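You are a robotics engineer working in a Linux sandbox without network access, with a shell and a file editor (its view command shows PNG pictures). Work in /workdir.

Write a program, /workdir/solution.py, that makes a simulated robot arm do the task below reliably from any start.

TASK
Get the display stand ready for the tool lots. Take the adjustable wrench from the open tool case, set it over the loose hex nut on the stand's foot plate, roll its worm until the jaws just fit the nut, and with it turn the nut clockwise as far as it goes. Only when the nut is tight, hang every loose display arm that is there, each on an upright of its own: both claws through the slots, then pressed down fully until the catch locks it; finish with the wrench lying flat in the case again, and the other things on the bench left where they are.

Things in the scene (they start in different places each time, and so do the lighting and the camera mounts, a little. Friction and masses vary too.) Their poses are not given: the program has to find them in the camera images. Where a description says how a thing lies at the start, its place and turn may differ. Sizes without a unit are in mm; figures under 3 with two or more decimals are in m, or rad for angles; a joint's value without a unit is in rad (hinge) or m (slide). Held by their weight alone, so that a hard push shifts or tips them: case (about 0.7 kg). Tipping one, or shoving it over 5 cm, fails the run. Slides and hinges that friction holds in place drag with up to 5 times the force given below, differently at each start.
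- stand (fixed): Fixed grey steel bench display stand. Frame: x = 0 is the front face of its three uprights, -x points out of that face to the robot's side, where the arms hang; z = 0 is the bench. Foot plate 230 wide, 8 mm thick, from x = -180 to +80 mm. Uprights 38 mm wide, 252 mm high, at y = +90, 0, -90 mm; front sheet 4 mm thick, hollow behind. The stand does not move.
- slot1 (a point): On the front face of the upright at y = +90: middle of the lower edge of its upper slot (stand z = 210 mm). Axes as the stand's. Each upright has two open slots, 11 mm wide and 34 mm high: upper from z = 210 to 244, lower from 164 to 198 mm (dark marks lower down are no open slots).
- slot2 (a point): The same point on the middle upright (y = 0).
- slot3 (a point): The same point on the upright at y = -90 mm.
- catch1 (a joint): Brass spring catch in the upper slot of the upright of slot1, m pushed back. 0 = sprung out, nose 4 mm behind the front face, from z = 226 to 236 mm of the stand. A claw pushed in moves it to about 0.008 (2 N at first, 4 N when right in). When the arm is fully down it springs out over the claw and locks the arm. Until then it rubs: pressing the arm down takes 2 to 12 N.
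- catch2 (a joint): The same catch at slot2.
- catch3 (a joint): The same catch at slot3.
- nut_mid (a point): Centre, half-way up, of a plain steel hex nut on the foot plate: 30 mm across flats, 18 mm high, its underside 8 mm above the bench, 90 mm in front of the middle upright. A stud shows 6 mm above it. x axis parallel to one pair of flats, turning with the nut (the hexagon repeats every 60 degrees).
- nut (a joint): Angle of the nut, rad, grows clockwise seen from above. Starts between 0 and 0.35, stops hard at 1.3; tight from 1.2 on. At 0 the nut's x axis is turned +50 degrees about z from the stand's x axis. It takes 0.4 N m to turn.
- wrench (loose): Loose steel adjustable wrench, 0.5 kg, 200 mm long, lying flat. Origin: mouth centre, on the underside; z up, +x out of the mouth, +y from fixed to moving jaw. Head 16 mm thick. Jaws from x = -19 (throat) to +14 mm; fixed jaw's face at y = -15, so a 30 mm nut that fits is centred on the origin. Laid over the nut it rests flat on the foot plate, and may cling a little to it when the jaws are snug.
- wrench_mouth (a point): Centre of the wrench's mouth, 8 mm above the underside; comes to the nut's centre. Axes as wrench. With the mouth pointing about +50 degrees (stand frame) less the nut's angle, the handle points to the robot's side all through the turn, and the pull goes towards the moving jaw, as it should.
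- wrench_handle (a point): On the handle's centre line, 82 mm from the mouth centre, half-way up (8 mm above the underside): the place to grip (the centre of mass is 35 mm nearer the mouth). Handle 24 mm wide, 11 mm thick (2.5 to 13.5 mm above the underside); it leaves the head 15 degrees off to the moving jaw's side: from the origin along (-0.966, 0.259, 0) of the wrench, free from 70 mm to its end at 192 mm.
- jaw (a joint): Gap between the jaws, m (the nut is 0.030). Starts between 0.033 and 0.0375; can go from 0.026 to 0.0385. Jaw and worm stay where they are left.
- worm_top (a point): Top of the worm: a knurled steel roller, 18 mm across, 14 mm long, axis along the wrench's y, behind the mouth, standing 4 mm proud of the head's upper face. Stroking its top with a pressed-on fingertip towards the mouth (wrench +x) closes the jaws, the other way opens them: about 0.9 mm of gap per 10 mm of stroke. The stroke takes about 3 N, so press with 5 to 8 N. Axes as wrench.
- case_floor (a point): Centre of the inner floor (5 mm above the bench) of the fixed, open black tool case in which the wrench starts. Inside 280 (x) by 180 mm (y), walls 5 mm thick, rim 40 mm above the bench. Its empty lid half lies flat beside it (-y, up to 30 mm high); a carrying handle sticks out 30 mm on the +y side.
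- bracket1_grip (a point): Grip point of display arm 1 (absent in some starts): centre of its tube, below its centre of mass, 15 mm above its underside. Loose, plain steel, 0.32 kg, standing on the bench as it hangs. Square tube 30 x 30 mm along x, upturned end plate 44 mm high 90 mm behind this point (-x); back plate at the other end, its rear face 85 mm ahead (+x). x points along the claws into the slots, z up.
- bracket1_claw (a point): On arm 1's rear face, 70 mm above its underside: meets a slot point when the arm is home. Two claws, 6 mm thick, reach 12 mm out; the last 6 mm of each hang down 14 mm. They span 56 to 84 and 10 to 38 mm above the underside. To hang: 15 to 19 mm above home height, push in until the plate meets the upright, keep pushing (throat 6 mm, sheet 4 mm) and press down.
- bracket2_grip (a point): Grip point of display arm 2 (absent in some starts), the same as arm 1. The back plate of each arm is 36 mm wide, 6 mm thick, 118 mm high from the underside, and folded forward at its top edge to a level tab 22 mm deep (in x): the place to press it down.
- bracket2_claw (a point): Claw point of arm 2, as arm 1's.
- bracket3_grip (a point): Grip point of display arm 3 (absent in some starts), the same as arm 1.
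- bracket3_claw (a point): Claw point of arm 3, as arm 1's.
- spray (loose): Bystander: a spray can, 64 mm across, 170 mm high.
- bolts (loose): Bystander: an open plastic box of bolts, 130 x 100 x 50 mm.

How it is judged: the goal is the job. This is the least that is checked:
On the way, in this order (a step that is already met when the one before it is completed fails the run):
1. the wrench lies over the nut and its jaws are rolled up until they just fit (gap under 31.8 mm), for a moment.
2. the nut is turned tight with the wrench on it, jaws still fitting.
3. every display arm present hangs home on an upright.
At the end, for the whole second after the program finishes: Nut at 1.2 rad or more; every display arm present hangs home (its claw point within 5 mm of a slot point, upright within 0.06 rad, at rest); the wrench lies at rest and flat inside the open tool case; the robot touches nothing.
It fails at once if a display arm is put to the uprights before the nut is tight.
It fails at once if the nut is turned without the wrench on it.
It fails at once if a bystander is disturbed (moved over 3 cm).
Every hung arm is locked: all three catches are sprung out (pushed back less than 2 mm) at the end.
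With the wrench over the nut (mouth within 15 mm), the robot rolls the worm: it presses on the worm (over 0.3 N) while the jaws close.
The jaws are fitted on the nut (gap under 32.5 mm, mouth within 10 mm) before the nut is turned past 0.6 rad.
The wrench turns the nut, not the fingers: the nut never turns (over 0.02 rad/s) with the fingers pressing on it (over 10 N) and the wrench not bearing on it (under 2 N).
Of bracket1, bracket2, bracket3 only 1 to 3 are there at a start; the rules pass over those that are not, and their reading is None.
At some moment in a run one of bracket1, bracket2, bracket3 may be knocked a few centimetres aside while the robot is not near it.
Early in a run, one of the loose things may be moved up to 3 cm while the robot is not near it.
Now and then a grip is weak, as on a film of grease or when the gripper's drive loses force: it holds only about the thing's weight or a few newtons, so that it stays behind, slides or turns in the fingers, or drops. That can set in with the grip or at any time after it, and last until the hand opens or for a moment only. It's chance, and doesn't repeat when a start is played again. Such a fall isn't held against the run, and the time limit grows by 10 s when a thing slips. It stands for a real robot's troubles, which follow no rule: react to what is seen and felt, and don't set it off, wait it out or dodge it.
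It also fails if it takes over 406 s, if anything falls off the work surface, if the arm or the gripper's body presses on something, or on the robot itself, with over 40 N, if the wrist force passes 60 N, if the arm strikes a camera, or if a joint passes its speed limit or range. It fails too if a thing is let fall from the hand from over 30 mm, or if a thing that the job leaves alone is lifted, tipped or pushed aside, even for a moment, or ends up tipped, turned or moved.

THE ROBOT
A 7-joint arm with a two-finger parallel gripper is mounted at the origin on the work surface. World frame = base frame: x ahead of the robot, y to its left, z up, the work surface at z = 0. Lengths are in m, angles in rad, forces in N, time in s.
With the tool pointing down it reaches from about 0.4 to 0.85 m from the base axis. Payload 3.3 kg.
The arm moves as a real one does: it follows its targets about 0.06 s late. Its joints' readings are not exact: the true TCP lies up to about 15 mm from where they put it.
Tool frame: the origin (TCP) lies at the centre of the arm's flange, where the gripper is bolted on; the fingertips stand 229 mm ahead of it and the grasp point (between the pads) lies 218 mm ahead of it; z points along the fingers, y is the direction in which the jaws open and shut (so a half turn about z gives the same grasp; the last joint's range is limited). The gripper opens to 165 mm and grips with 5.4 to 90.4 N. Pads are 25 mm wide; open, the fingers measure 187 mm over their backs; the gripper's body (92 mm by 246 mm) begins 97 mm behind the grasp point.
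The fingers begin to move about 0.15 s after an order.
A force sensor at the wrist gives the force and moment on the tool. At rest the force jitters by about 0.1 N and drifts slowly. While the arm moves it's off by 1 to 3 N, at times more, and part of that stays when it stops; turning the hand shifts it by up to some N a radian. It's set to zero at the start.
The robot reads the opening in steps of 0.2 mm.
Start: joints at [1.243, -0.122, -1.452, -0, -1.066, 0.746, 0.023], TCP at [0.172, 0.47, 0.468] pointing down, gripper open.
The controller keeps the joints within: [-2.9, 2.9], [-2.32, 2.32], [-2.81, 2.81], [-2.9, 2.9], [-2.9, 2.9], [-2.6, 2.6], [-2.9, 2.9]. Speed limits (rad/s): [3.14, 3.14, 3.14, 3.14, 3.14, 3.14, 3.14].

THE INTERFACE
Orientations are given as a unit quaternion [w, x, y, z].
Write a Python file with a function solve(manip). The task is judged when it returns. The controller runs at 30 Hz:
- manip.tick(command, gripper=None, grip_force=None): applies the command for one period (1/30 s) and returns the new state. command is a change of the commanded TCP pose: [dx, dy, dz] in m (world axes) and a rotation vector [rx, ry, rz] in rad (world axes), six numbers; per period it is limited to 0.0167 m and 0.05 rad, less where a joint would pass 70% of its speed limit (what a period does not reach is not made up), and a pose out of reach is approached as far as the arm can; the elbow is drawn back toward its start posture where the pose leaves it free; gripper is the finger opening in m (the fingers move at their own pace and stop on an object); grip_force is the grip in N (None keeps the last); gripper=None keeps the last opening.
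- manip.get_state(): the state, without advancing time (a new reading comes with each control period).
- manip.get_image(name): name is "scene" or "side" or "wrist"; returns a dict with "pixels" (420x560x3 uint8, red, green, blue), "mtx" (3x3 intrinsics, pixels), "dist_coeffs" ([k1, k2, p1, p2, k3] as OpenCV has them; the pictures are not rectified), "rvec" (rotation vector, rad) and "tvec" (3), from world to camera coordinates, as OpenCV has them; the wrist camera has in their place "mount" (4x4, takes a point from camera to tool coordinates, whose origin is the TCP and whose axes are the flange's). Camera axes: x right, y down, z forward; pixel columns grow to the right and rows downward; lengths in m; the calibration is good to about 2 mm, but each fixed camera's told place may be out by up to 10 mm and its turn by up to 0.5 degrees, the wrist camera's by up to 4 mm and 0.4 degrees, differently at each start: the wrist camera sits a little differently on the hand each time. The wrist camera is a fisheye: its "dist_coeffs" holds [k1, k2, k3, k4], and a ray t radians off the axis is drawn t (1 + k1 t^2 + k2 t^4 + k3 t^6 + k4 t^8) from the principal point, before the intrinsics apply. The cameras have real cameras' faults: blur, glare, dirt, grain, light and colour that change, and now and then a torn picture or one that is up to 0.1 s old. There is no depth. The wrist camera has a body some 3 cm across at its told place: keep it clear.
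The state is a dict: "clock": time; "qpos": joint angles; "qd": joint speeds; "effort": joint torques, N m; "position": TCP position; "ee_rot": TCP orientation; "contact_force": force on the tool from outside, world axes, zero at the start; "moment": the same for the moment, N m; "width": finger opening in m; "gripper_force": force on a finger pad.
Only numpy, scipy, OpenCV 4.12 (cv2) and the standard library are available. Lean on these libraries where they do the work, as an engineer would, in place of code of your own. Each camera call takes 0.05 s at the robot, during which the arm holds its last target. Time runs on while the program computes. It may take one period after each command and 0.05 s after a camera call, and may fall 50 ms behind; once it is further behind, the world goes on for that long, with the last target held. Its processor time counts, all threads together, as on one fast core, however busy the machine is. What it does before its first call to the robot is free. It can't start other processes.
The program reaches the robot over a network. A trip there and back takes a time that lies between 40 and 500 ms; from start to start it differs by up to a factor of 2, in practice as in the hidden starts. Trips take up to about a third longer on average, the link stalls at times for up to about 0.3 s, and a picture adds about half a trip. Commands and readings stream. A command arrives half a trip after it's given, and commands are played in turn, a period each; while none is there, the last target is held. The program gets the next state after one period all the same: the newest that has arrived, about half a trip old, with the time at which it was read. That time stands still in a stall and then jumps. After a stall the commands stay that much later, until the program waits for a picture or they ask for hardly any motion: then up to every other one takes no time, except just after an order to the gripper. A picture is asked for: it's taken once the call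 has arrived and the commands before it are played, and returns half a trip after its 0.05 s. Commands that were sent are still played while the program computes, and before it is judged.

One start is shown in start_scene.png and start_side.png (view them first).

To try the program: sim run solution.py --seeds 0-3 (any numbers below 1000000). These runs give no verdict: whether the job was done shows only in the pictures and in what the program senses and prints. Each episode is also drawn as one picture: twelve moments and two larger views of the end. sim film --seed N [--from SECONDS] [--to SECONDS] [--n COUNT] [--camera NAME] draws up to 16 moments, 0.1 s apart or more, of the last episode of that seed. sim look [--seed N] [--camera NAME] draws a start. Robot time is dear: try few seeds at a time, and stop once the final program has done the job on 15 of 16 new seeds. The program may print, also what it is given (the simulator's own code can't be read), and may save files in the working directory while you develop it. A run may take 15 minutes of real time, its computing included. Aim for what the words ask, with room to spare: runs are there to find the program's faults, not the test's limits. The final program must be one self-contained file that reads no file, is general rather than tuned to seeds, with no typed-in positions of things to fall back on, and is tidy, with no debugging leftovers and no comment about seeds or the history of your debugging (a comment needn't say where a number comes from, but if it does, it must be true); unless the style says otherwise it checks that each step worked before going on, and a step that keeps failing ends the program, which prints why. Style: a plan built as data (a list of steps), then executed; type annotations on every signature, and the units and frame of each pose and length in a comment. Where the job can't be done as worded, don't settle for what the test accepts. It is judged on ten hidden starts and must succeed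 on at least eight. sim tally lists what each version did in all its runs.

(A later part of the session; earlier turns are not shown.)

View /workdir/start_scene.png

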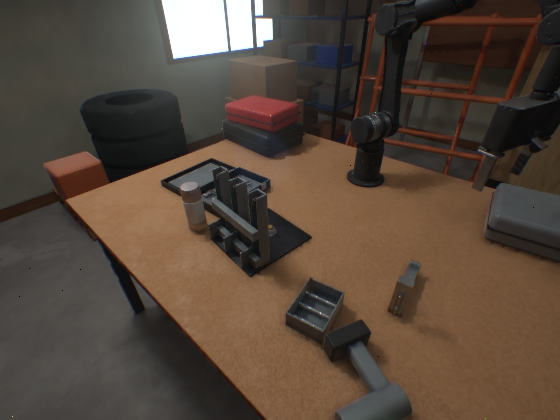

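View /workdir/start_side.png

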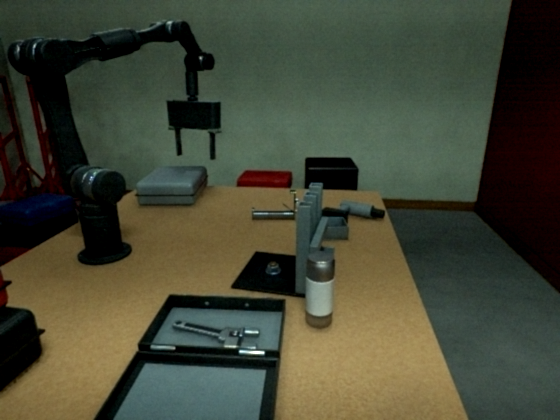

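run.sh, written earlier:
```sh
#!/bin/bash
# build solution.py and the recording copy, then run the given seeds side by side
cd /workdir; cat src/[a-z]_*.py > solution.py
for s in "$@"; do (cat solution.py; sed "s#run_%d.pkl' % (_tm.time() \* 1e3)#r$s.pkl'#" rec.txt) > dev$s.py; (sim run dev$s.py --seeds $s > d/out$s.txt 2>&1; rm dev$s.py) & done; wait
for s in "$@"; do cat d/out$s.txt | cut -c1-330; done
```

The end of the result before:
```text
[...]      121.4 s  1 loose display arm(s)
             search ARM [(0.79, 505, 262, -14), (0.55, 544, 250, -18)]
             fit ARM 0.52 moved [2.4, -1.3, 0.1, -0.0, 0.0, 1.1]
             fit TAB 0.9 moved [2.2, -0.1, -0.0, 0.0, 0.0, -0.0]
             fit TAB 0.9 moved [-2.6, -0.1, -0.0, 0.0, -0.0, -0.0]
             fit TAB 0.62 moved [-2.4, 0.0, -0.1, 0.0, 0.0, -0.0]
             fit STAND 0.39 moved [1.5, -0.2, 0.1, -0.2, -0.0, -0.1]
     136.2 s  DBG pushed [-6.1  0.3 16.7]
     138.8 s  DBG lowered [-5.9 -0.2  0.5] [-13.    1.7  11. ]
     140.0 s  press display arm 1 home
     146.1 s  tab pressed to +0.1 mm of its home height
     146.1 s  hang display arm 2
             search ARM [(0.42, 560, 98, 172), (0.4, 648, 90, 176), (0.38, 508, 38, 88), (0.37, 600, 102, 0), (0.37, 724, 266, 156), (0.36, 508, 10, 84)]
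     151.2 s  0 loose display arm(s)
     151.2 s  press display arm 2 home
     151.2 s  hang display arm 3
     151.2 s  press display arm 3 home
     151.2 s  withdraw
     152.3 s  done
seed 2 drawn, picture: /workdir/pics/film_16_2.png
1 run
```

```bash
cd /workdir && cat src/d_robot.py
```

```bash
cd /workdir && head -c 29000 src/e_job.py
```

```bash
cd /workdir && tail -c +29001 src/e_job.py
```

```bash
cd /workdir && cat src/a_geom.py src/b_models.py src/c_vision.py
```

```bash
cd /workdir && cat run.sh rec.txt ed.py tr.py gp.py fo.py fl.py; cat d/out5.txt; sim tally
```

```text
# ---------------------------------------------------------------- robot

PERIOD = 1 / 30  # s
STIFFNESS = 6 / MM  # N/m, of the arm when it presses straight down
ACCELERATION = 1.2  # m/s^2, peak
UP = np.array([0.0, 0.0, 1.0])
# Hand frame: origin between the fingertips, z up the fingers, x to the camera's side, y along the jaws' travel.
TOOL_IN_HAND = np.array([[-1, 0, 0, 0], [0, 1, 0, 0], [0, 0, -1, 229 * MM], [0, 0, 0, 1.0]])


def shifted(frame: Array, shift: Array | Sequence[float]) -> Array:
    """The pose moved by `shift` (m, parent axes)."""
    return pose(shift) @ frame


def at_height(frame: Array, z: float) -> Array:
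    """The pose moved up or down to the height z (m, parent frame)."""
    return shifted(frame, UP * (z - frame[2, 3]))


class Robot:
    """Moves, feels and looks. All poses are of the hand frame, in m, in the world frame of the joint readings."""

    def __init__(self, manip: Any) -> None:
        self.manip = manip
        self.state = manip.get_state()
        self.goal = self.hand  # the commanded pose
        self.lag = 0.45  # s from a command to the reading that shows it
        self.mount: Array | None = None  # calibrated camera pose, tool frame
        self.watch: Callable[[], None] | None = None  # called on every reading; may raise StepFailed
        self.order: dict[str, float] = {}

    @property
    def hand(self) -> Array:
        """The measured pose."""
        tool = pose(self.state["position"])
        tool[:3, :3] = Rotation.from_quat(self.state["ee_rot"], scalar_first=True).as_matrix()
        return tool @ inverse(TOOL_IN_HAND)

    @property
    def force(self) -> Array:
        """Force on the hand (N, world axes)."""
        return np.array(self.state["contact_force"])

    @property
    def side_force(self) -> Array:
        """Level force at the fingertips (N, world axes), from the moment, which is less noisy than the force."""
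        return np.cross(UP, self.state["moment"]) / TOOL_IN_HAND[2, 3]

    def tick(self, goal: Array) -> None:
        old, new = self.goal @ TOOL_IN_HAND, goal @ TOOL_IN_HAND
        turn = cv2.Rodrigues(new[:3, :3] @ old[:3, :3].T)[0].ravel()
        self.state = self.manip.tick(np.r_[new[:3, 3] - old[:3, 3], turn], **self.order)
        self.goal, self.order = goal, {}
        if self.watch:
            self.watch()

    def hold(self, seconds: float) -> Array:
        """Stay put; returns the mean force (N, world axes)."""
        forces = []
        for _ in range(max(1, round(seconds / PERIOD))):
            self.tick(self.goal)
            forces.append(self.force)
        return np.mean(forces, axis=0)

    def settle(self) -> Array:
        """Wait until the readings show the end of the last motion; returns the force then (N, world axes)."""
        done = self.state["clock"] + self.lag
        while self.state["clock"] < done + (0.6 if np.abs(self.state["qd"]).max() > 0.01 else 0):
            self.tick(self.goal)
        return self.hold(0.1)

    def path(self, target: Array, speed: float, least: float = 0.35) -> list[Array]:
        """Poses, one per period, from the goal to `target` at a peak `speed` (m/s), taking `least` s or more."""
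        start = self.goal
        shift = target[:3, 3] - start[:3, 3]
        turn = cv2.Rodrigues(target[:3, :3] @ start[:3, :3].T)[0].ravel()
        length, angle = np.linalg.norm(shift), np.linalg.norm(turn)
        seconds = max(least, 1.5 * length / speed, 1.5 * angle / (3 * speed + 0.15), np.sqrt(6 * length / ACCELERATION))
        count = int(np.ceil(seconds / PERIOD))
        poses = []
        for k in np.arange(1, count + 1) / count:
            share = k * k * (3 - 2 * k)
            between = pose(start[:3, 3] + share * shift)
            between[:3, :3] = cv2.Rodrigues(share * turn)[0] @ start[:3, :3]
            poses.append(between)
        return poses

    def move(self, target: Array, speed: float = 0.35) -> None:
        """Go straight to `target` at a peak `speed` (m/s)."""
        for between in self.path(target, speed):
            self.tick(between)

    def travel(self, target: Array, height: float, speed: float = 0.35) -> None:
        """Go to `target`, crossing the bench with the fingertips at `height` (m) or above."""
        if self.goal[2, 3] < height - 5 * MM:
            self.move(at_height(self.goal, height), speed)
        if target[2, 3] < height - 5 * MM:
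            self.move(at_height(target, height), speed)
        self.move(target, speed)

    def feel(self, direction: Array, distance: float, limit: float, speed: float, lead: float,
             zero: Array | None = None, linger: bool = True) -> Array | None:
        """Creep along `direction` (unit vector, world) for up to `distance` (m), until `limit` (N) pushes back.

        Returns the measured pose at that moment, or None if nothing was met. `speed` (m/s) drops to a fifth once
        the command is `lead` (m) ahead of the readings, which bounds the force whatever the link's delay. `zero` is
        the force reading (N) without contact. With `linger` it waits for the readings of the last stretch.
        """
        zero = self.settle() if zero is None else zero
        start, origin = self.goal, self.hand[:3, 3]
        gone, done = 0.0, np.inf
        while self.state["clock"] < done:
            if (zero - self.force) @ direction > limit:
                return self.hand
            ahead = gone - (self.hand[:3, 3] - origin) @ direction
            gone = min(distance, gone + speed * PERIOD * (1 if ahead < lead else 0.2))
            if gone == distance:
                done = min(done, self.state["clock"] + linger * (self.lag + 0.15))
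            self.tick(shifted(start, gone * direction))
        return None

    def touch_down(self, expected: float, doubt: float, what: str, limit: float = 3.0) -> float:
        """Lower the hand until it feels `what` with `limit` (N); returns the fingertips' height there (m).

        That height is `expected` (m) give or take `doubt` (m); the way down to there is taken faster.
        """
        zero = self.settle()
        self.goal = self.hand
        contact, approach = None, self.goal[2, 3] - expected - doubt
        if approach > 3 * MM:
            contact = self.feel(-UP, approach, limit + 2, 22 * MM, 7 * MM, zero, linger=False)
        if contact is None:
            give = 3.5 * MM + 1.3 * limit / STIFFNESS
            contact = self.feel(-UP, self.goal[2, 3] - expected + doubt + give, limit, 8 * MM, give, zero)
        if contact is None:
            raise StepFailed(f"did not feel {what}")
        self.move(at_height(self.goal, contact[2, 3]))
        return float(contact[2, 3])

    def fingers(self, opening: float, force: float = 40.0) -> None:
        """Order an opening (m) and a grip force (N) with the next command."""
        self.order = {"gripper": opening, "grip_force": force}

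    def await_fingers(self) -> float:
        """Wait until the fingers stand still; returns their opening (m)."""
        self.hold(self.lag + 0.2)
        for _ in range(20):
            before, clock = self.state["width"], self.state["clock"]
            self.hold(0.13)
            if abs(self.state["width"] - before) < 0.3 * MM and self.state["clock"] > clock + 0.06:
                break
        return float(self.state["width"])

    def snap(self) -> View:
        """A wrist picture from standstill, with its camera pose in the tool frame."""
        self.hold(0.25)
        clock = self.state["clock"]
        image = self.manip.get_image("wrist")
        self.hold(PERIOD)
        self.lag += 0.3 * (np.clip(self.state["clock"] - clock - 0.05, 0.15, 0.9) - self.lag)
        pixels = image["pixels"].astype(np.float32) / 255
        return View(pixels, np.array(image["mtx"]), np.array(image["dist_coeffs"]),
                    np.array(image["mount"]), np.ones(pixels.shape[:2], np.float32))

    def place(self, view: View, hand: Array, opening: float) -> View:
        """A snapped view put into the world frame, given the hand's pose and opening (m) when it was taken."""
        clear = hand_mask(replace(view, camera=self.mount), opening)
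        return replace(view, camera=hand @ TOOL_IN_HAND @ self.mount, clear=clear)

    def look(self) -> View:
        """A wrist picture in the world frame. The hand is free, so its offset from the goal is taken up too."""
        view = self.snap()
        self.goal = self.hand
        return self.place(view, self.hand, self.state["width"])
```

```text
# ---------------------------------------------------------------- the job

# Hand poses (m, world frame) from which the camera sweeps the part of the bench that the arm can reach.
SWEEP = [pose((0.35, y, 0.28)) for y in (0.33, 0.0, -0.3)]
ALL_YAWS = np.arange(-180, 180, 4) * DEG  # rad
GRIP_FORCE = 85.0  # N

NUT = pose((-90 * MM, 0, 8 * MM))  # stand frame: the wrench's origin when it lies on the nut
MOUTH_AT_START = 50 * DEG - 0.175  # rad, stand frame: the flats in the middle of the nut's starting range
MOUTH_AT_STOP = 50 * DEG - 1.3  # rad, stand frame: the flats when the nut is at its stop
BEARING = 0.45  # N m, more than it takes to slide the wrench over the foot plate and less than to turn the nut
SNUG_PLAY = 8 * DEG  # rad, backlash from side to side of jaws 31 mm apart
WORM = np.array([-37.5, 10, 20]) * MM  # top of the worm seen from the nut, along the wrench's axes
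HANDLE_WIDTH = 24 * MM
HANDLE_OPENING = 56 * MM  # of the fingers, to grip the handle or let it go
LEVER = 157 * MM  # from the nut to where a finger pushes the handle
STRADDLE = 80 * MM  # opening of the fingers on either side of the handle, to feel its backlash
PAD_ASIDE = (STRADDLE - HANDLE_WIDTH) / 2  # from the handle's centre line to the hand when one of them touches it
BACK_ASIDE = -22 * MM  # the same when the back of the shut fingers pushes it clockwise
HANDLE_GRIP = pose(yaw=HANDLE_TURN) @ pose((-90 * MM, 0, 1.2 * MM))  # wrench frame: the hand on the handle
WRENCH_IN_CASE = pose((85 * MM, -18 * MM, 5 * MM))  # case frame: the wrench in the middle of the floor
WRENCH_CARRY = 65 * MM  # height above the bench, clear of the case's rim and the stud

TUBE_WIDTH = 30 * MM
TUBE_GRIP = pose((-8 * MM, 0, 10 * MM))  # arm frame: the hand on the tube
CLAWS = np.array([90, 0, 47]) * MM  # arm frame: middle of the two claws
ARM_HOME = np.array([-85, 0, 140]) * MM  # stand frame: origin of an arm at home on the middle upright
HOOK_RISE = 17 * MM  # above home, for the claws to pass through the slots
TAB_TOP = 258 * MM  # stand frame z of the tab of an arm at home
UPRIGHTS = (-90 * MM, 0.0, 90 * MM)  # stand frame y
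ARM_SEEN = 0.58  # correlation above which a display arm is taken to be there


def spread(shift: Sequence[float], turn: Sequence[float]) -> tuple[float, ...]:
    """How far a pose may be off, from mm along and degrees about its own axes to m and rad."""
    return (*(np.array(shift) * MM), *(np.array(turn) * DEG))


def yaws_near(frame: Array, degrees: float) -> Array:
    """Headings (rad, world) within some degrees of a pose's."""
    return yaw_of(frame) + np.arange(-degrees, degrees + 1, 2) * DEG


def require(condition: bool, complaint: str) -> None:
    if not condition:
        raise StepFailed(complaint)


class Job:
    """What is known about the bench, and the steps that act on it.

    Poses are in m in the world frame of the joint readings. That frame is a little warped, so each thing is looked
    at again, and its height is felt, close to where the hand will work on it.
    """

    def __init__(self, robot: Robot) -> None:
        self.robot = robot
        self.stand = self.case = self.wrench = np.eye(4)
        self.nut = np.eye(4)  # on the foot plate under the stud, axes as the stand's
        self.mouth = MOUTH_AT_START  # rad, stand frame: where the wrench points while it is on the nut
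        self.drag = 0.0  # N m that the nut takes just before its stop
        self.press = 7.5  # N on the worm
        self.arms: list[Array] = []  # loose display arms
        self.tabs: dict[int, Array] = {}  # for each hooked arm, the hand pose that presses it home
        self.all_hung = False
        self.put_back: Callable[[], None] | None = None  # sets down what the hand holds
        self.held_width = 0.0  # m

    def note(self, text: str) -> None:
        print(f"{self.robot.state['clock']:6.1f} s  {text}")

    # ------------------------------------------------------------ gripping and recovering

    def grip(self, hand: Array, floor: float, width: float, put_back: Callable[[], None], what: str) -> float:
        """From above `hand`, feel for the surface (expected at `floor`, m) and grip a thing `width` (m) wide.

        Returns the surface's height as felt (m). `put_back` is used if a later step has to let go of the thing.
        """
        robot = self.robot
        touched = robot.touch_down(floor, 4 * MM, f"the surface under {what}")
        robot.move(at_height(hand, touched + hand[2, 3] - floor))
        robot.fingers(0.0, GRIP_FORCE)
        opening = robot.await_fingers()
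        require(abs(opening - width) < 2.5 * MM, f"the fingers closed to {opening / MM:.1f} mm on {what}")
        self.put_back, self.held_width = put_back, width
        self.watch_grip()
        return touched

    def watch_grip(self, bump: float = np.inf) -> None:
        """From now on, fail if the thing leaves the fingers or something pushes it sideways with `bump` (N)."""
        robot = self.robot
        zero, strikes = robot.side_force, 0

        def watch() -> None:
            nonlocal strikes
            require(self.holding(), "it slipped out of the fingers")
            strikes = strikes + 1 if np.linalg.norm(robot.side_force - zero) > bump else 0
            require(strikes < 3, "it ran into something")

        robot.watch = watch

    def holding(self) -> bool:
        return self.put_back is not None and abs(self.robot.state["width"] - self.held_width) < 3.5 * MM

    def release(self, opening: float) -> None:
        """Open the fingers to `opening` (m)."""
        self.robot.watch = self.put_back = None
        self.robot.fingers(opening)
        self.robot.await_fingers()

    def recover(self) -> None:
        """After a failure: take the load off, set down what is still held, and get clear."""
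        robot = self.robot
        robot.watch = None
        robot.settle()
        robot.move(level(robot.hand))
        if self.holding():
            self.put_back()
        self.release(max(robot.state["width"], 50 * MM))
        robot.move(shifted(robot.goal, UP * 0.06), 0.2)
        self.arms = []

    # ------------------------------------------------------------ finding the stand and the case

    def survey(self) -> None:
        """Calibrate the wrist camera on the open fingers, and find the stand and the case."""
        robot, shots = self.robot, []
        robot.fingers(0.165)
        for hand in SWEEP:
            robot.travel(hand, 0.23)
            shots.append((robot.snap(), robot.hand, robot.state["width"]))
        robot.mount = calibrate_mount([shot[0] for shot in shots])
        views = [robot.place(*shot) for shot in shots]

        def best_fit(model: Model, guesses: list[Sighting], doubt: Sequence[float]) -> Sighting:
            return max((fit([min(views, key=lambda v: apart(v.camera, g.frame))], model, g.frame, doubt,
                            (7, 5, 4, 3, 2.5)) for g in guesses), key=lambda seen: seen.support)

        facing = yaws_near(np.eye(4), 60)  # both face the robot
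        plates = search(views, FOOT_PLATE, np.array([0.65, 0, 0]), (0.25, 0.5), facing, 5 * MM, 6)
        stand = best_fit(STAND, plates, spread((10, 10, 8), (0.3, 0.3, 3)))
        require(stand.support > 0.33, "the stand was not seen")
        cases = search(views, CASE, np.array([0.55, 0, stand.frame[2, 3]]), (0.3, 0.6), facing, 6 * MM, 5)
        case = best_fit(CASE, cases, spread((15, 15, 2), (0.2, 0.2, 3)))
        require(case.support > 0.33, "the case was not seen")
        self.stand, self.case = level(stand.frame), level(case.frame)

    def gauge_stand(self) -> None:
        """Look at the stand from close by and feel the height of its foot plate."""
        robot = self.robot
        robot.fingers(0.06)
        robot.travel(self.stand @ pose((-0.23, 0, 0.18)), 0.18)
        view = robot.look()
        robot.move(self.stand @ pose((-0.155, 0, 22 * MM)))
        bench = robot.touch_down(self.stand[2, 3] + 8 * MM, 12 * MM, "the foot plate") - 8 * MM
        robot.move(self.stand @ pose((-0.2, 0, 0.11)))
        seen = fit([view], STAND, at_height(self.stand, bench), spread((5, 5, 1), (0.3, 0.3, 2)))
        require(seen.support > 0.3, "the stand is not where it was first seen")
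        self.stand, self.case = at_height(level(seen.frame), bench), at_height(self.case, bench)
        self.nut, self.wrench = self.stand @ NUT, self.case @ WRENCH_IN_CASE

    def see_case(self, view: View) -> None:
        guess = search([view], CASE, self.case[:3, 3], (0.05, 0.05), yaws_near(self.case, 16), 4 * MM, 1)[0]
        if guess.support > 0.5:
            seen = fit([view], CASE, guess.frame, spread((5, 5, 1), (0.2, 0.2, 2)))
            self.case = at_height(level(seen.frame), self.case[2, 3])

    # ------------------------------------------------------------ the wrench

    def in_case(self, wrench: Array) -> bool:
        """Whether a wrench at this pose (world) lies wholly between the case's walls."""
        return bool((np.abs(apply(inverse(self.case) @ wrench, WRENCH.points)[:, :2]) < (0.143, 0.093)).all())

    def see_wrench(self, views: Sequence[View], half: float, degrees: float, far: bool = False) -> float:
        """Find the wrench within `half` (m) and some `degrees` of where it is believed to be; returns the correlation.

        With `far`, a clearly better match further off, in any direction, is taken instead.
        """
        views = [without(view, self.case, CASE_WALLS) for view in views]
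        centre = self.wrench[:3, 3]
        found = search(views, WRENCH, centre, (half, half), yaws_near(self.wrench, degrees), 2.5 * MM, 1)[0]
        if far:
            other = search(views, WRENCH, centre, (0.16, 0.16), ALL_YAWS, 3 * MM, 1)[0]
            found = other if other.support > found.support + 0.1 else found
        seen = fit(views, WRENCH, found.frame, spread((2, 2, 0.5), (0.2, 0.2, 1.5)), (3, 2.5, 2))
        self.wrench = at_height(level(seen.frame), centre[2])
        return found.support

    def find_wrench(self) -> None:
        """Look for the wrench around where it was last, first from higher up and then from close by."""
        robot = self.robot
        robot.fingers(HANDLE_OPENING)
        bench, middle = self.stand[2, 3], self.wrench @ HANDLE_GRIP
        robot.travel(pose(middle[:3, 3], yaw_of(self.stand)) @ pose((-0.125, 0, 0.11)), bench + 0.09)
        high = robot.look()
        if apart(middle, self.case) < 0.2:
            self.see_case(high)
        self.see_wrench([high], 0.04, 26, far=True)
        robot.move(at_height(self.wrench @ HANDLE_GRIP @ pose((-0.05, 0, 0)), bench + 0.07))
        require(self.see_wrench([high, robot.look()], 0.012, 10) > 0.25, "the wrench was not seen")

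    def pick_wrench(self) -> None:
        """Grip the handle and lift the wrench to carrying height."""
        robot = self.robot
        self.find_wrench()
        hand = self.wrench @ HANDLE_GRIP
        robot.move(at_height(hand, robot.goal[2, 3]))
        robot.move(shifted(hand, UP * (0.018 if self.in_case(self.wrench) else 0.04)))
        floor = self.grip(hand, self.wrench[2, 3], HANDLE_WIDTH, self.lay_wrench_in_case, "the wrench")
        if self.in_case(self.wrench):
            self.case = at_height(self.case, floor - 5 * MM)
        elif robot.feel(UP, 25 * MM, 16.0, 25 * MM, 10 * MM) is not None:
            robot.move(at_height(hand, floor + HANDLE_GRIP[2, 3]))
            self.release(HANDLE_OPENING)
            raise StepFailed("the wrench clings to the nut")
        robot.move(at_height(robot.goal, self.stand[2, 3] + WRENCH_CARRY), 0.15)

    def carry_wrench(self, target: Array) -> None:
        """Take the held wrench to above `target` (world), keeping track of where it would fall."""
        robot = self.robot
        self.watch_grip(bump=3.5)
        for hand in robot.path(at_height(target @ HANDLE_GRIP, robot.goal[2, 3]), 0.16):
            self.wrench = at_height(level(robot.hand) @ inverse(HANDLE_GRIP), target[2, 3])
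            robot.tick(hand)
        self.wrench = target

    def lay_wrench_in_case(self) -> None:
        """Set the held wrench down in the case, even if it hangs askew in the fingers."""
        robot = self.robot
        target = self.case @ WRENCH_IN_CASE
        hand = target @ HANDLE_GRIP
        if apart(robot.goal, hand) > 0.04:
            robot.move(at_height(robot.goal, self.stand[2, 3] + 0.12), 0.15)
            self.carry_wrench(target)
        self.watch_grip()
        robot.move(at_height(hand, min(robot.goal[2, 3], hand[2, 3] + 0.06)), 0.1)
        robot.move(shifted(hand, UP * 0.02), 0.06)
        robot.touch_down(hand[2, 3], 3 * MM, "the case's floor", limit=14.0)
        self.wrench = target
        self.release(HANDLE_OPENING)

    def set_wrench_on_nut(self) -> None:
        """Slide the open jaws over the nut, just above the foot plate, and leave the wrench lying there."""
        robot = self.robot
        self.pick_wrench()
        before_nut = pose((-42 * MM, -2.3 * MM, 4 * MM))  # with the open mouth centred on the nut
        ready = self.nut @ pose(yaw=self.mouth) @ before_nut
        self.carry_wrench(ready)
        self.watch_grip(bump=2.5)
        robot.move(ready @ HANDLE_GRIP, 0.06)
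        view = robot.look()
        wrench = fit([view], WRENCH, robot.hand @ inverse(HANDLE_GRIP), spread((4, 1.2, 1), (0.2, 0.2, 0.5)), (4, 3, 2.5))
        held = inverse(robot.hand) @ level(wrench.frame)
        stud = fit([view], STUD, at_height(self.nut, self.stand[2, 3]), spread((3, 3, 0.1), (0.01,) * 3), (5, 4, 3))
        self.nut = at_height(level(stud.frame), self.nut[2, 3])
        self.watch_grip()
        for aside, turn in ((0, 0), (2, 0), (-2, 0), (0, 6), (0, -6), (4, 0), (-4, 0)):  # mm, degrees
            on = self.nut @ pose(yaw=self.mouth + turn * DEG)
            start = on @ pose((8 * MM, aside * MM, 0)) @ before_nut @ inverse(held)
            robot.move(at_height(level(start), (ready @ HANDLE_GRIP)[2, 3]))
            contact = robot.feel(on[:3, 0], 48 * MM, 5.0, 16 * MM, 9 * MM)
            require(contact is not None, "the wrench's throat did not meet the nut")
            depth = (inverse(on) @ contact @ held)[0, 3]
            if depth > -6 * MM:
                break
            robot.move(robot.goal @ pose((-12 * MM, 0, 0)))
        else:
            raise StepFailed("the jaws would not go over the nut")
        back = on[:3, 1] * 1.5 * MM - on[:3, 0] * 1.5 * MM  # off the throat, and the fixed jaw towards its flat
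        robot.move(at_height(shifted(level(contact), back), (on @ HANDLE_GRIP)[2, 3]))
        robot.settle()
        self.release(50 * MM)
        self.wrench, self.mouth = on, self.mouth + turn * DEG
        robot.move(shifted(robot.goal, UP * 0.035))

    def stroke_worm(self, sense: int, count: int) -> None:
        """Stroke the worm `count` times with the shut fingertips: sense +1 closes the jaws, -1 opens them."""
        robot = self.robot
        wrench = self.nut @ pose(yaw=self.mouth)
        top, along = apply(wrench, WORM), sense * wrench[:3, 0]
        heading = yaw_of(self.stand) + np.clip(self.mouth, -22 * DEG, 22 * DEG)  # keeps the body off the uprights

        def spot(ahead: float, z: float) -> Array:
            """Hand pose `ahead` mm along the stroke from the worm, at height z (m)."""
            return at_height(pose(top + ahead * MM * along, heading), z)

        robot.fingers(0.0, 60.0)
        robot.travel(spot(0, top[2] + 12 * MM), top[2] + 12 * MM)
        robot.await_fingers()
        robot.move(spot(0, top[2] + 4 * MM))
        z = robot.touch_down(top[2], 3 * MM, "the worm")
        require(abs(z - top[2]) < 3 * MM, "the worm is not at its height")
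        robot.move(spot(0, z + 4 * MM))
        robot.move(spot(-9, z + 3 * MM), 0.06)
        zero = robot.settle()
        depth = (self.press - 5 * sense * 0.6 - 2) / STIFFNESS  # dragging the fingertip outwards presses it on too
        for _ in range(count):
            pressing = []
            for target, speed in ((spot(-9, z - depth), 0.02), (spot(14, z - depth), 0.025),
                                  (spot(10, z + 4 * MM), 0.04), (spot(-9, z + 3 * MM), 0.06)):
                for hand in robot.path(target, speed):
                    robot.tick(hand)
                    pressing.append(robot.force[2] - zero[2])
            depth += 0.6 * (self.press - np.percentile(pressing, 75)) / STIFFNESS
        robot.move(shifted(robot.goal, UP * 0.012))

    def by_handle(self, mouth: float, aside: float, lever: float = LEVER) -> Array:
        """Hand pose `lever` (m) from the nut and `aside` (m) to the left of the handle, when the wrench points along
        `mouth` (rad, stand frame)."""
        handle = mouth + HANDLE_TURN
        place = apply(self.nut @ pose(yaw=handle), (-lever, aside, 3 * MM))
        return pose(place, yaw_of(self.stand) + max(handle, 0.4 * handle))  # keeps the body off the display arms

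    def felt_mouth(self, aside: float) -> float:
        """Where the wrench points (rad, stand frame) if the measured hand is `aside` (m) to the handle's left."""
        x, y = (inverse(self.nut) @ self.robot.hand)[:2, 3]
        return float(np.arctan2(-y, -x) + np.arcsin(aside / np.hypot(x, y)) - HANDLE_TURN)

    def felt_torque(self, zero: Array) -> float:
        """Clockwise torque (N m) that the fingers put on the nut; `zero` is the side force (N) without contact."""
        return float(np.cross(self.robot.hand[:3, 3] - self.nut[:3, 3], self.robot.side_force - zero)[2])

    def swing(self, start: float, end: float, aside: float, rate: float, limit: float, zero: Array) -> Array:
        """Push the handle from `start` to `end` (mouth angles, rad, stand frame) at `rate` (rad/s), or until the
        torque passes `limit` (N m). Returns rows of angle felt (rad) and torque (N m) in the sense of the push.

        The finger spirals inwards, so that its friction keeps the wrench's throat against the nut.
        """
        robot, readings = self.robot, []
        sense = np.sign(start - end)
        lever = np.sqrt(apart(robot.goal, self.nut) ** 2 - aside ** 2)
        robot.move(self.by_handle(start, aside, lever), 0.08)
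        for mouth in np.arange(start, end, -sense * rate * PERIOD):
            robot.tick(self.by_handle(mouth, aside, lever - 0.14 * MM * abs(mouth - start) / DEG))
            readings.append((self.felt_mouth(aside), sense * self.felt_torque(zero)))
            if readings[-1][1] > limit:
                break
        return np.array(readings)

    def lower_by_handle(self, hand: Array, opening: float) -> Array:
        """Come down beside the handle to `hand` (world) with an `opening` (m); returns the side force (N) there."""
        robot = self.robot
        robot.fingers(opening, GRIP_FORCE)
        robot.move(at_height(robot.goal, max(robot.goal[2, 3], self.nut[2, 3] + 0.03)))
        robot.move(at_height(hand, robot.goal[2, 3]))
        robot.await_fingers()
        robot.move(shifted(hand, UP * 0.015))
        require(robot.feel(-UP, 0.015, 6.0, 22 * MM, 7 * MM) is None, "a finger came down on the handle")
        return robot.side_force

    def measure_play(self) -> float:
        """Backlash (rad) of the wrench on the nut from side to side; `self.mouth` becomes the middle of it."""
        robot = self.robot
        zero = self.lower_by_handle(self.by_handle(self.mouth, 0), STRADDLE)
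        clockwise, drag, last = self.mouth + 8 * DEG, 0.0, self.mouth - 30 * DEG
        while drag < BEARING and clockwise > last + 3 * DEG:  # jaws that were wedged resist only for a moment
            self.swing(clockwise, last, PAD_ASIDE, 9 * DEG, BEARING, zero)
            robot.settle()
            clockwise, drag = self.felt_mouth(PAD_ASIDE), self.felt_torque(zero)
        readings = self.swing(clockwise - 2 * DEG, clockwise + 45 * DEG, -PAD_ASIDE, 7 * DEG,
                              max(BEARING, 0.6 * drag), zero)
        play = readings[-1, 0] - clockwise
        robot.settle()  # the nut may give way while the last commands are played
        end = self.felt_mouth(-PAD_ASIDE)
        self.mouth = end - play / 2
        robot.move(self.by_handle(end, 0), 0.08)
        self.note(f"DBG cw {clockwise/DEG:.1f} end {end/DEG:.1f} drag {drag:.2f} {(readings[::4]/(DEG,1)).round(2).tolist()}")
        return play

    def fit_jaws(self) -> None:
        """Roll the worm until the backlash shows that the jaws just fit."""
        robot, strokes, last_play = self.robot, 5, 26 * DEG
        for _ in range(4):
            self.stroke_worm(+1, strokes)
            play = self.measure_play()
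            self.note(f"backlash {play / DEG:.1f} degrees")
            if play < SNUG_PLAY:
                return
            # Jaws that close askew stall on the nut's corners, so square the wrench up before rolling on.
            robot.move(self.by_handle(self.mouth + play / 2 + DEG, PAD_ASIDE), 0.08)
            robot.move(self.by_handle(self.mouth - DEG, PAD_ASIDE), 0.02)
            robot.move(self.by_handle(self.mouth, 0), 0.08)
            if play > last_play - 2 * DEG:
                self.press = min(self.press + 3.5, 18.0)  # the fingertip only skidded
            strokes, last_play = 2 + int(play / (9 * DEG)), play
        raise StepFailed("the jaws do not close on the nut")

    def turn_nut(self) -> None:
        """Push the handle clockwise with the shut fingers until the nut meets its stop."""
        robot = self.robot
        zero = self.lower_by_handle(self.by_handle(self.mouth + 8 * DEG, BACK_ASIDE), 0.0)
        slow_from = min(MOUTH_AT_STOP + 2 * DEG, self.mouth)
        readings = self.swing(self.mouth + 4 * DEG, slow_from, BACK_ASIDE, 14 * DEG, 4.2, zero)
        self.drag = drag = max(self.drag, readings[-30:, 1].max())
        self.note(f"DBG {(readings[::10]/(DEG,1)).round(1).tolist()}")
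        require(drag < 4.2, "the nut will not turn")
        readings = self.swing(slow_from, MOUTH_AT_STOP - 32 * DEG, BACK_ASIDE, 5 * DEG, drag + 1.2, zero)
        self.note(f"DBG drag {drag:.1f} {(readings[::6]/(DEG,1)).round(1).tolist()}")
        self.mouth, torque = readings[-1]
        self.wrench = self.nut @ pose(yaw=self.mouth)
        robot.move(self.by_handle(self.mouth + 5 * DEG, BACK_ASIDE), 0.06)
        robot.move(shifted(robot.goal, UP * 0.04))
        robot.move(self.nut @ pose(yaw=-20 * DEG) @ pose((-0.15, 0.03, 0.05)))
        self.see_wrench([robot.look()], 0.015, 12)
        self.mouth = wrap(yaw_of(self.wrench) - yaw_of(self.stand))
        self.note(f"wrench turned to {self.mouth / DEG:.1f} degrees, torque from {drag:.1f} to {torque:.1f} N m")
        require(apart(self.wrench, self.nut) < 14 * MM, "the wrench came off the nut")
        require(torque > drag + 1.2 and self.mouth < MOUTH_AT_STOP + 3 * DEG, "the nut did not reach its stop")

    def loosen_jaws(self) -> None:
        """Roll the worm back a little, because snug jaws cling to the nut."""
        if apart(self.wrench, self.nut) < 14 * MM:
            self.stroke_worm(-1, 3)

    def return_wrench(self) -> None:
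        robot = self.robot
        self.pick_wrench()
        self.carry_wrench(self.case @ WRENCH_IN_CASE)
        self.lay_wrench_in_case()
        robot.move(shifted(robot.goal, UP * 0.06))
        self.find_wrench()
        require(self.in_case(self.wrench), "the wrench does not lie inside the case")

    # ------------------------------------------------------------ the display arms

    def find_arms(self) -> None:
        """List the display arms that stand on the bench, nearest to the stand first."""
        robot, views = self.robot, []
        side = -np.sign(self.case[1, 3] - self.stand[1, 3])  # the side of the stand away from the case
        for y in (0.17, 0.3, 0.43):
            robot.travel(pose((0.33, side * y, 0.26)), 0.2)
            views.append(robot.look())
        self.arms = []
        for seen in search(views, ARM, np.array([0.55, side * 0.25, self.stand[2, 3]]), (0.25, 0.4), ALL_YAWS, 4 * MM, 12):
            offsets = [np.abs((inverse(arm) @ seen.frame)[:2, 3]) for arm in self.arms]
            if seen.support > ARM_SEEN and not any(x < 0.17 and y < 0.028 for x, y in offsets):
                self.arms.append(seen.frame)
        self.arms.sort(key=lambda arm: side * arm[1, 3])
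        self.note(f"{len(self.arms)} loose display arm(s)")

    def pick_arm(self, guess: Array) -> None:
        """Look at an arm from close by, since it may have been knocked, grip its tube and lift it."""
        robot = self.robot
        robot.fingers(52 * MM)
        robot.travel(guess @ pose((-0.13, 0, 0.14)), robot.goal[2, 3])
        view = robot.look()
        found = search([view], ARM, guess[:3, 3], (0.045, 0.045), yaws_near(guess, 40), 3 * MM, 1)[0]
        require(found.support > ARM_SEEN, "the display arm is no longer there")
        arm = level(fit([view], ARM, found.frame, spread((3, 3, 0.5), (0.1, 0.1, 2)), (3, 2.5, 2)).frame)
        hand = arm @ TUBE_GRIP
        robot.move(at_height(hand, robot.goal[2, 3]))
        robot.move(at_height(hand, arm[2, 3] + 0.036))
        self.grip(hand, arm[2, 3], TUBE_WIDTH, lambda: self.set_arm_back(hand), "the display arm")
        robot.move(at_height(robot.goal, self.stand[2, 3] + ARM_HOME[2] + HOOK_RISE + TUBE_GRIP[2, 3]), 0.2)

    def gate(self, hand: Array) -> Array:
        """Hand pose on the way between `hand` (world) and the stand's front that keeps a held arm off the uprights."""
        x, y = (inverse(self.stand) @ hand)[:2, 3]
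        return at_height(self.stand @ pose((min(x, -0.13), np.clip(y, -0.17, 0.17), 0)), self.robot.goal[2, 3])

    def set_arm_back(self, hand: Array) -> None:
        """Stand the held arm where it was gripped, with the hand at `hand` (world)."""
        robot = self.robot
        self.watch_grip()
        if apart(robot.goal, hand) > 0.01:
            robot.move(at_height(robot.goal, self.stand[2, 3] + ARM_HOME[2] + HOOK_RISE + TUBE_GRIP[2, 3]), 0.05)
            robot.move(robot.goal @ pose((-0.025, 0, 0)), 0.05)
            if apart(robot.goal, hand) > apart(self.gate(hand), hand):
                robot.move(self.gate(hand), 0.2)
            robot.move(at_height(hand, robot.goal[2, 3]), 0.2)
        robot.move(at_height(hand, min(robot.goal[2, 3], hand[2, 3] + 0.04)), 0.15)
        robot.touch_down(hand[2, 3], 3 * MM, "the bench", limit=14.0)

    def hook_arm(self, y: float) -> Array:
        """Put the held arm's claws through the upright at `y` (m, stand frame) and lower it.

        Returns the hand pose that rests on the arm's tab when it is home.
        """
        robot = self.robot
        self.watch_grip(bump=5.0)
        robot.move(self.gate(robot.goal), 0.25)
        robot.move(self.stand @ pose(ARM_HOME + (-28 * MM, y, HOOK_RISE)) @ TUBE_GRIP, 0.25)
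        view = robot.look()
        gripped = robot.hand @ inverse(TUBE_GRIP)
        arm = max((fit([view], TAB, gripped @ pose((dx * MM, 0, 0)), spread((4, 1, 0.5), (0.3, 0.3, 0.5)))
                   for dx in (-5, 0, 5)), key=lambda seen: seen.support)
        claw_error = (apply(inverse(gripped) @ arm.frame, CLAWS) - CLAWS) * (1, 1, 0)
        stand = fit([view], STAND, self.stand, spread((4, 3, 1), (0.3, 0.3, 0.7)))
        face = apply(inverse(self.stand) @ stand.frame, (0, y, 0.2)) * (1, 1, 0)
        seat = self.stand @ pose(ARM_HOME + face - claw_error) @ TUBE_GRIP  # the hand when the arm is home
        self.watch_grip()
        for aside, higher in ((0, 0), (2.5, 0), (-2.5, 0), (0, 3.5), (0, -3.5)):  # mm
            robot.move(seat @ pose((-19 * MM, aside * MM, HOOK_RISE + higher * MM)))
            zero = robot.settle()
            contact = robot.feel(seat[:3, 0], 35 * MM, 6.5, 14 * MM, 9 * MM, zero)
            require(contact is not None, "the back plate did not meet the upright")
            self.note(f"DBG pushed {((inverse(seat) @ contact)[:3, 3] / MM).round(1)}")
            if (inverse(seat) @ contact)[0, 3] > -6.5 * MM:
                break
            robot.move(robot.goal @ pose((-14 * MM, 0, 0)))
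        else:
            raise StepFailed("the claws would not go through the slots")
        robot.move(robot.goal @ pose(((inverse(robot.goal) @ contact)[0, 3] + 5 * MM, 0, 0)))  # keeps pushing
        robot.feel(-UP, HOOK_RISE + (higher + 3) * MM, 18.0, 16 * MM, 9 * MM, zero)
        robot.settle()
        self.note(f"DBG lowered {((inverse(seat) @ robot.hand)[:3, 3] / MM).round(1)} {(robot.force-zero).round(1)}")
        require(contact[2, 3] - robot.hand[2, 3] > 8 * MM, "the claws did not hook on")
        robot.move(level(robot.hand))
        self.release(52 * MM)
        return self.stand @ pose(face + (-13 * MM, 0, TAB_TOP))

    def hang_arm(self, rank: int) -> None:
        """Hook on the next loose arm, if there is one. The uprights are filled from the far side: `rank` 0, 1, 2."""
        if rank in self.tabs or self.all_hung:
            return
        if not self.arms:
            self.find_arms()
            require(rank > 0 or bool(self.arm
```

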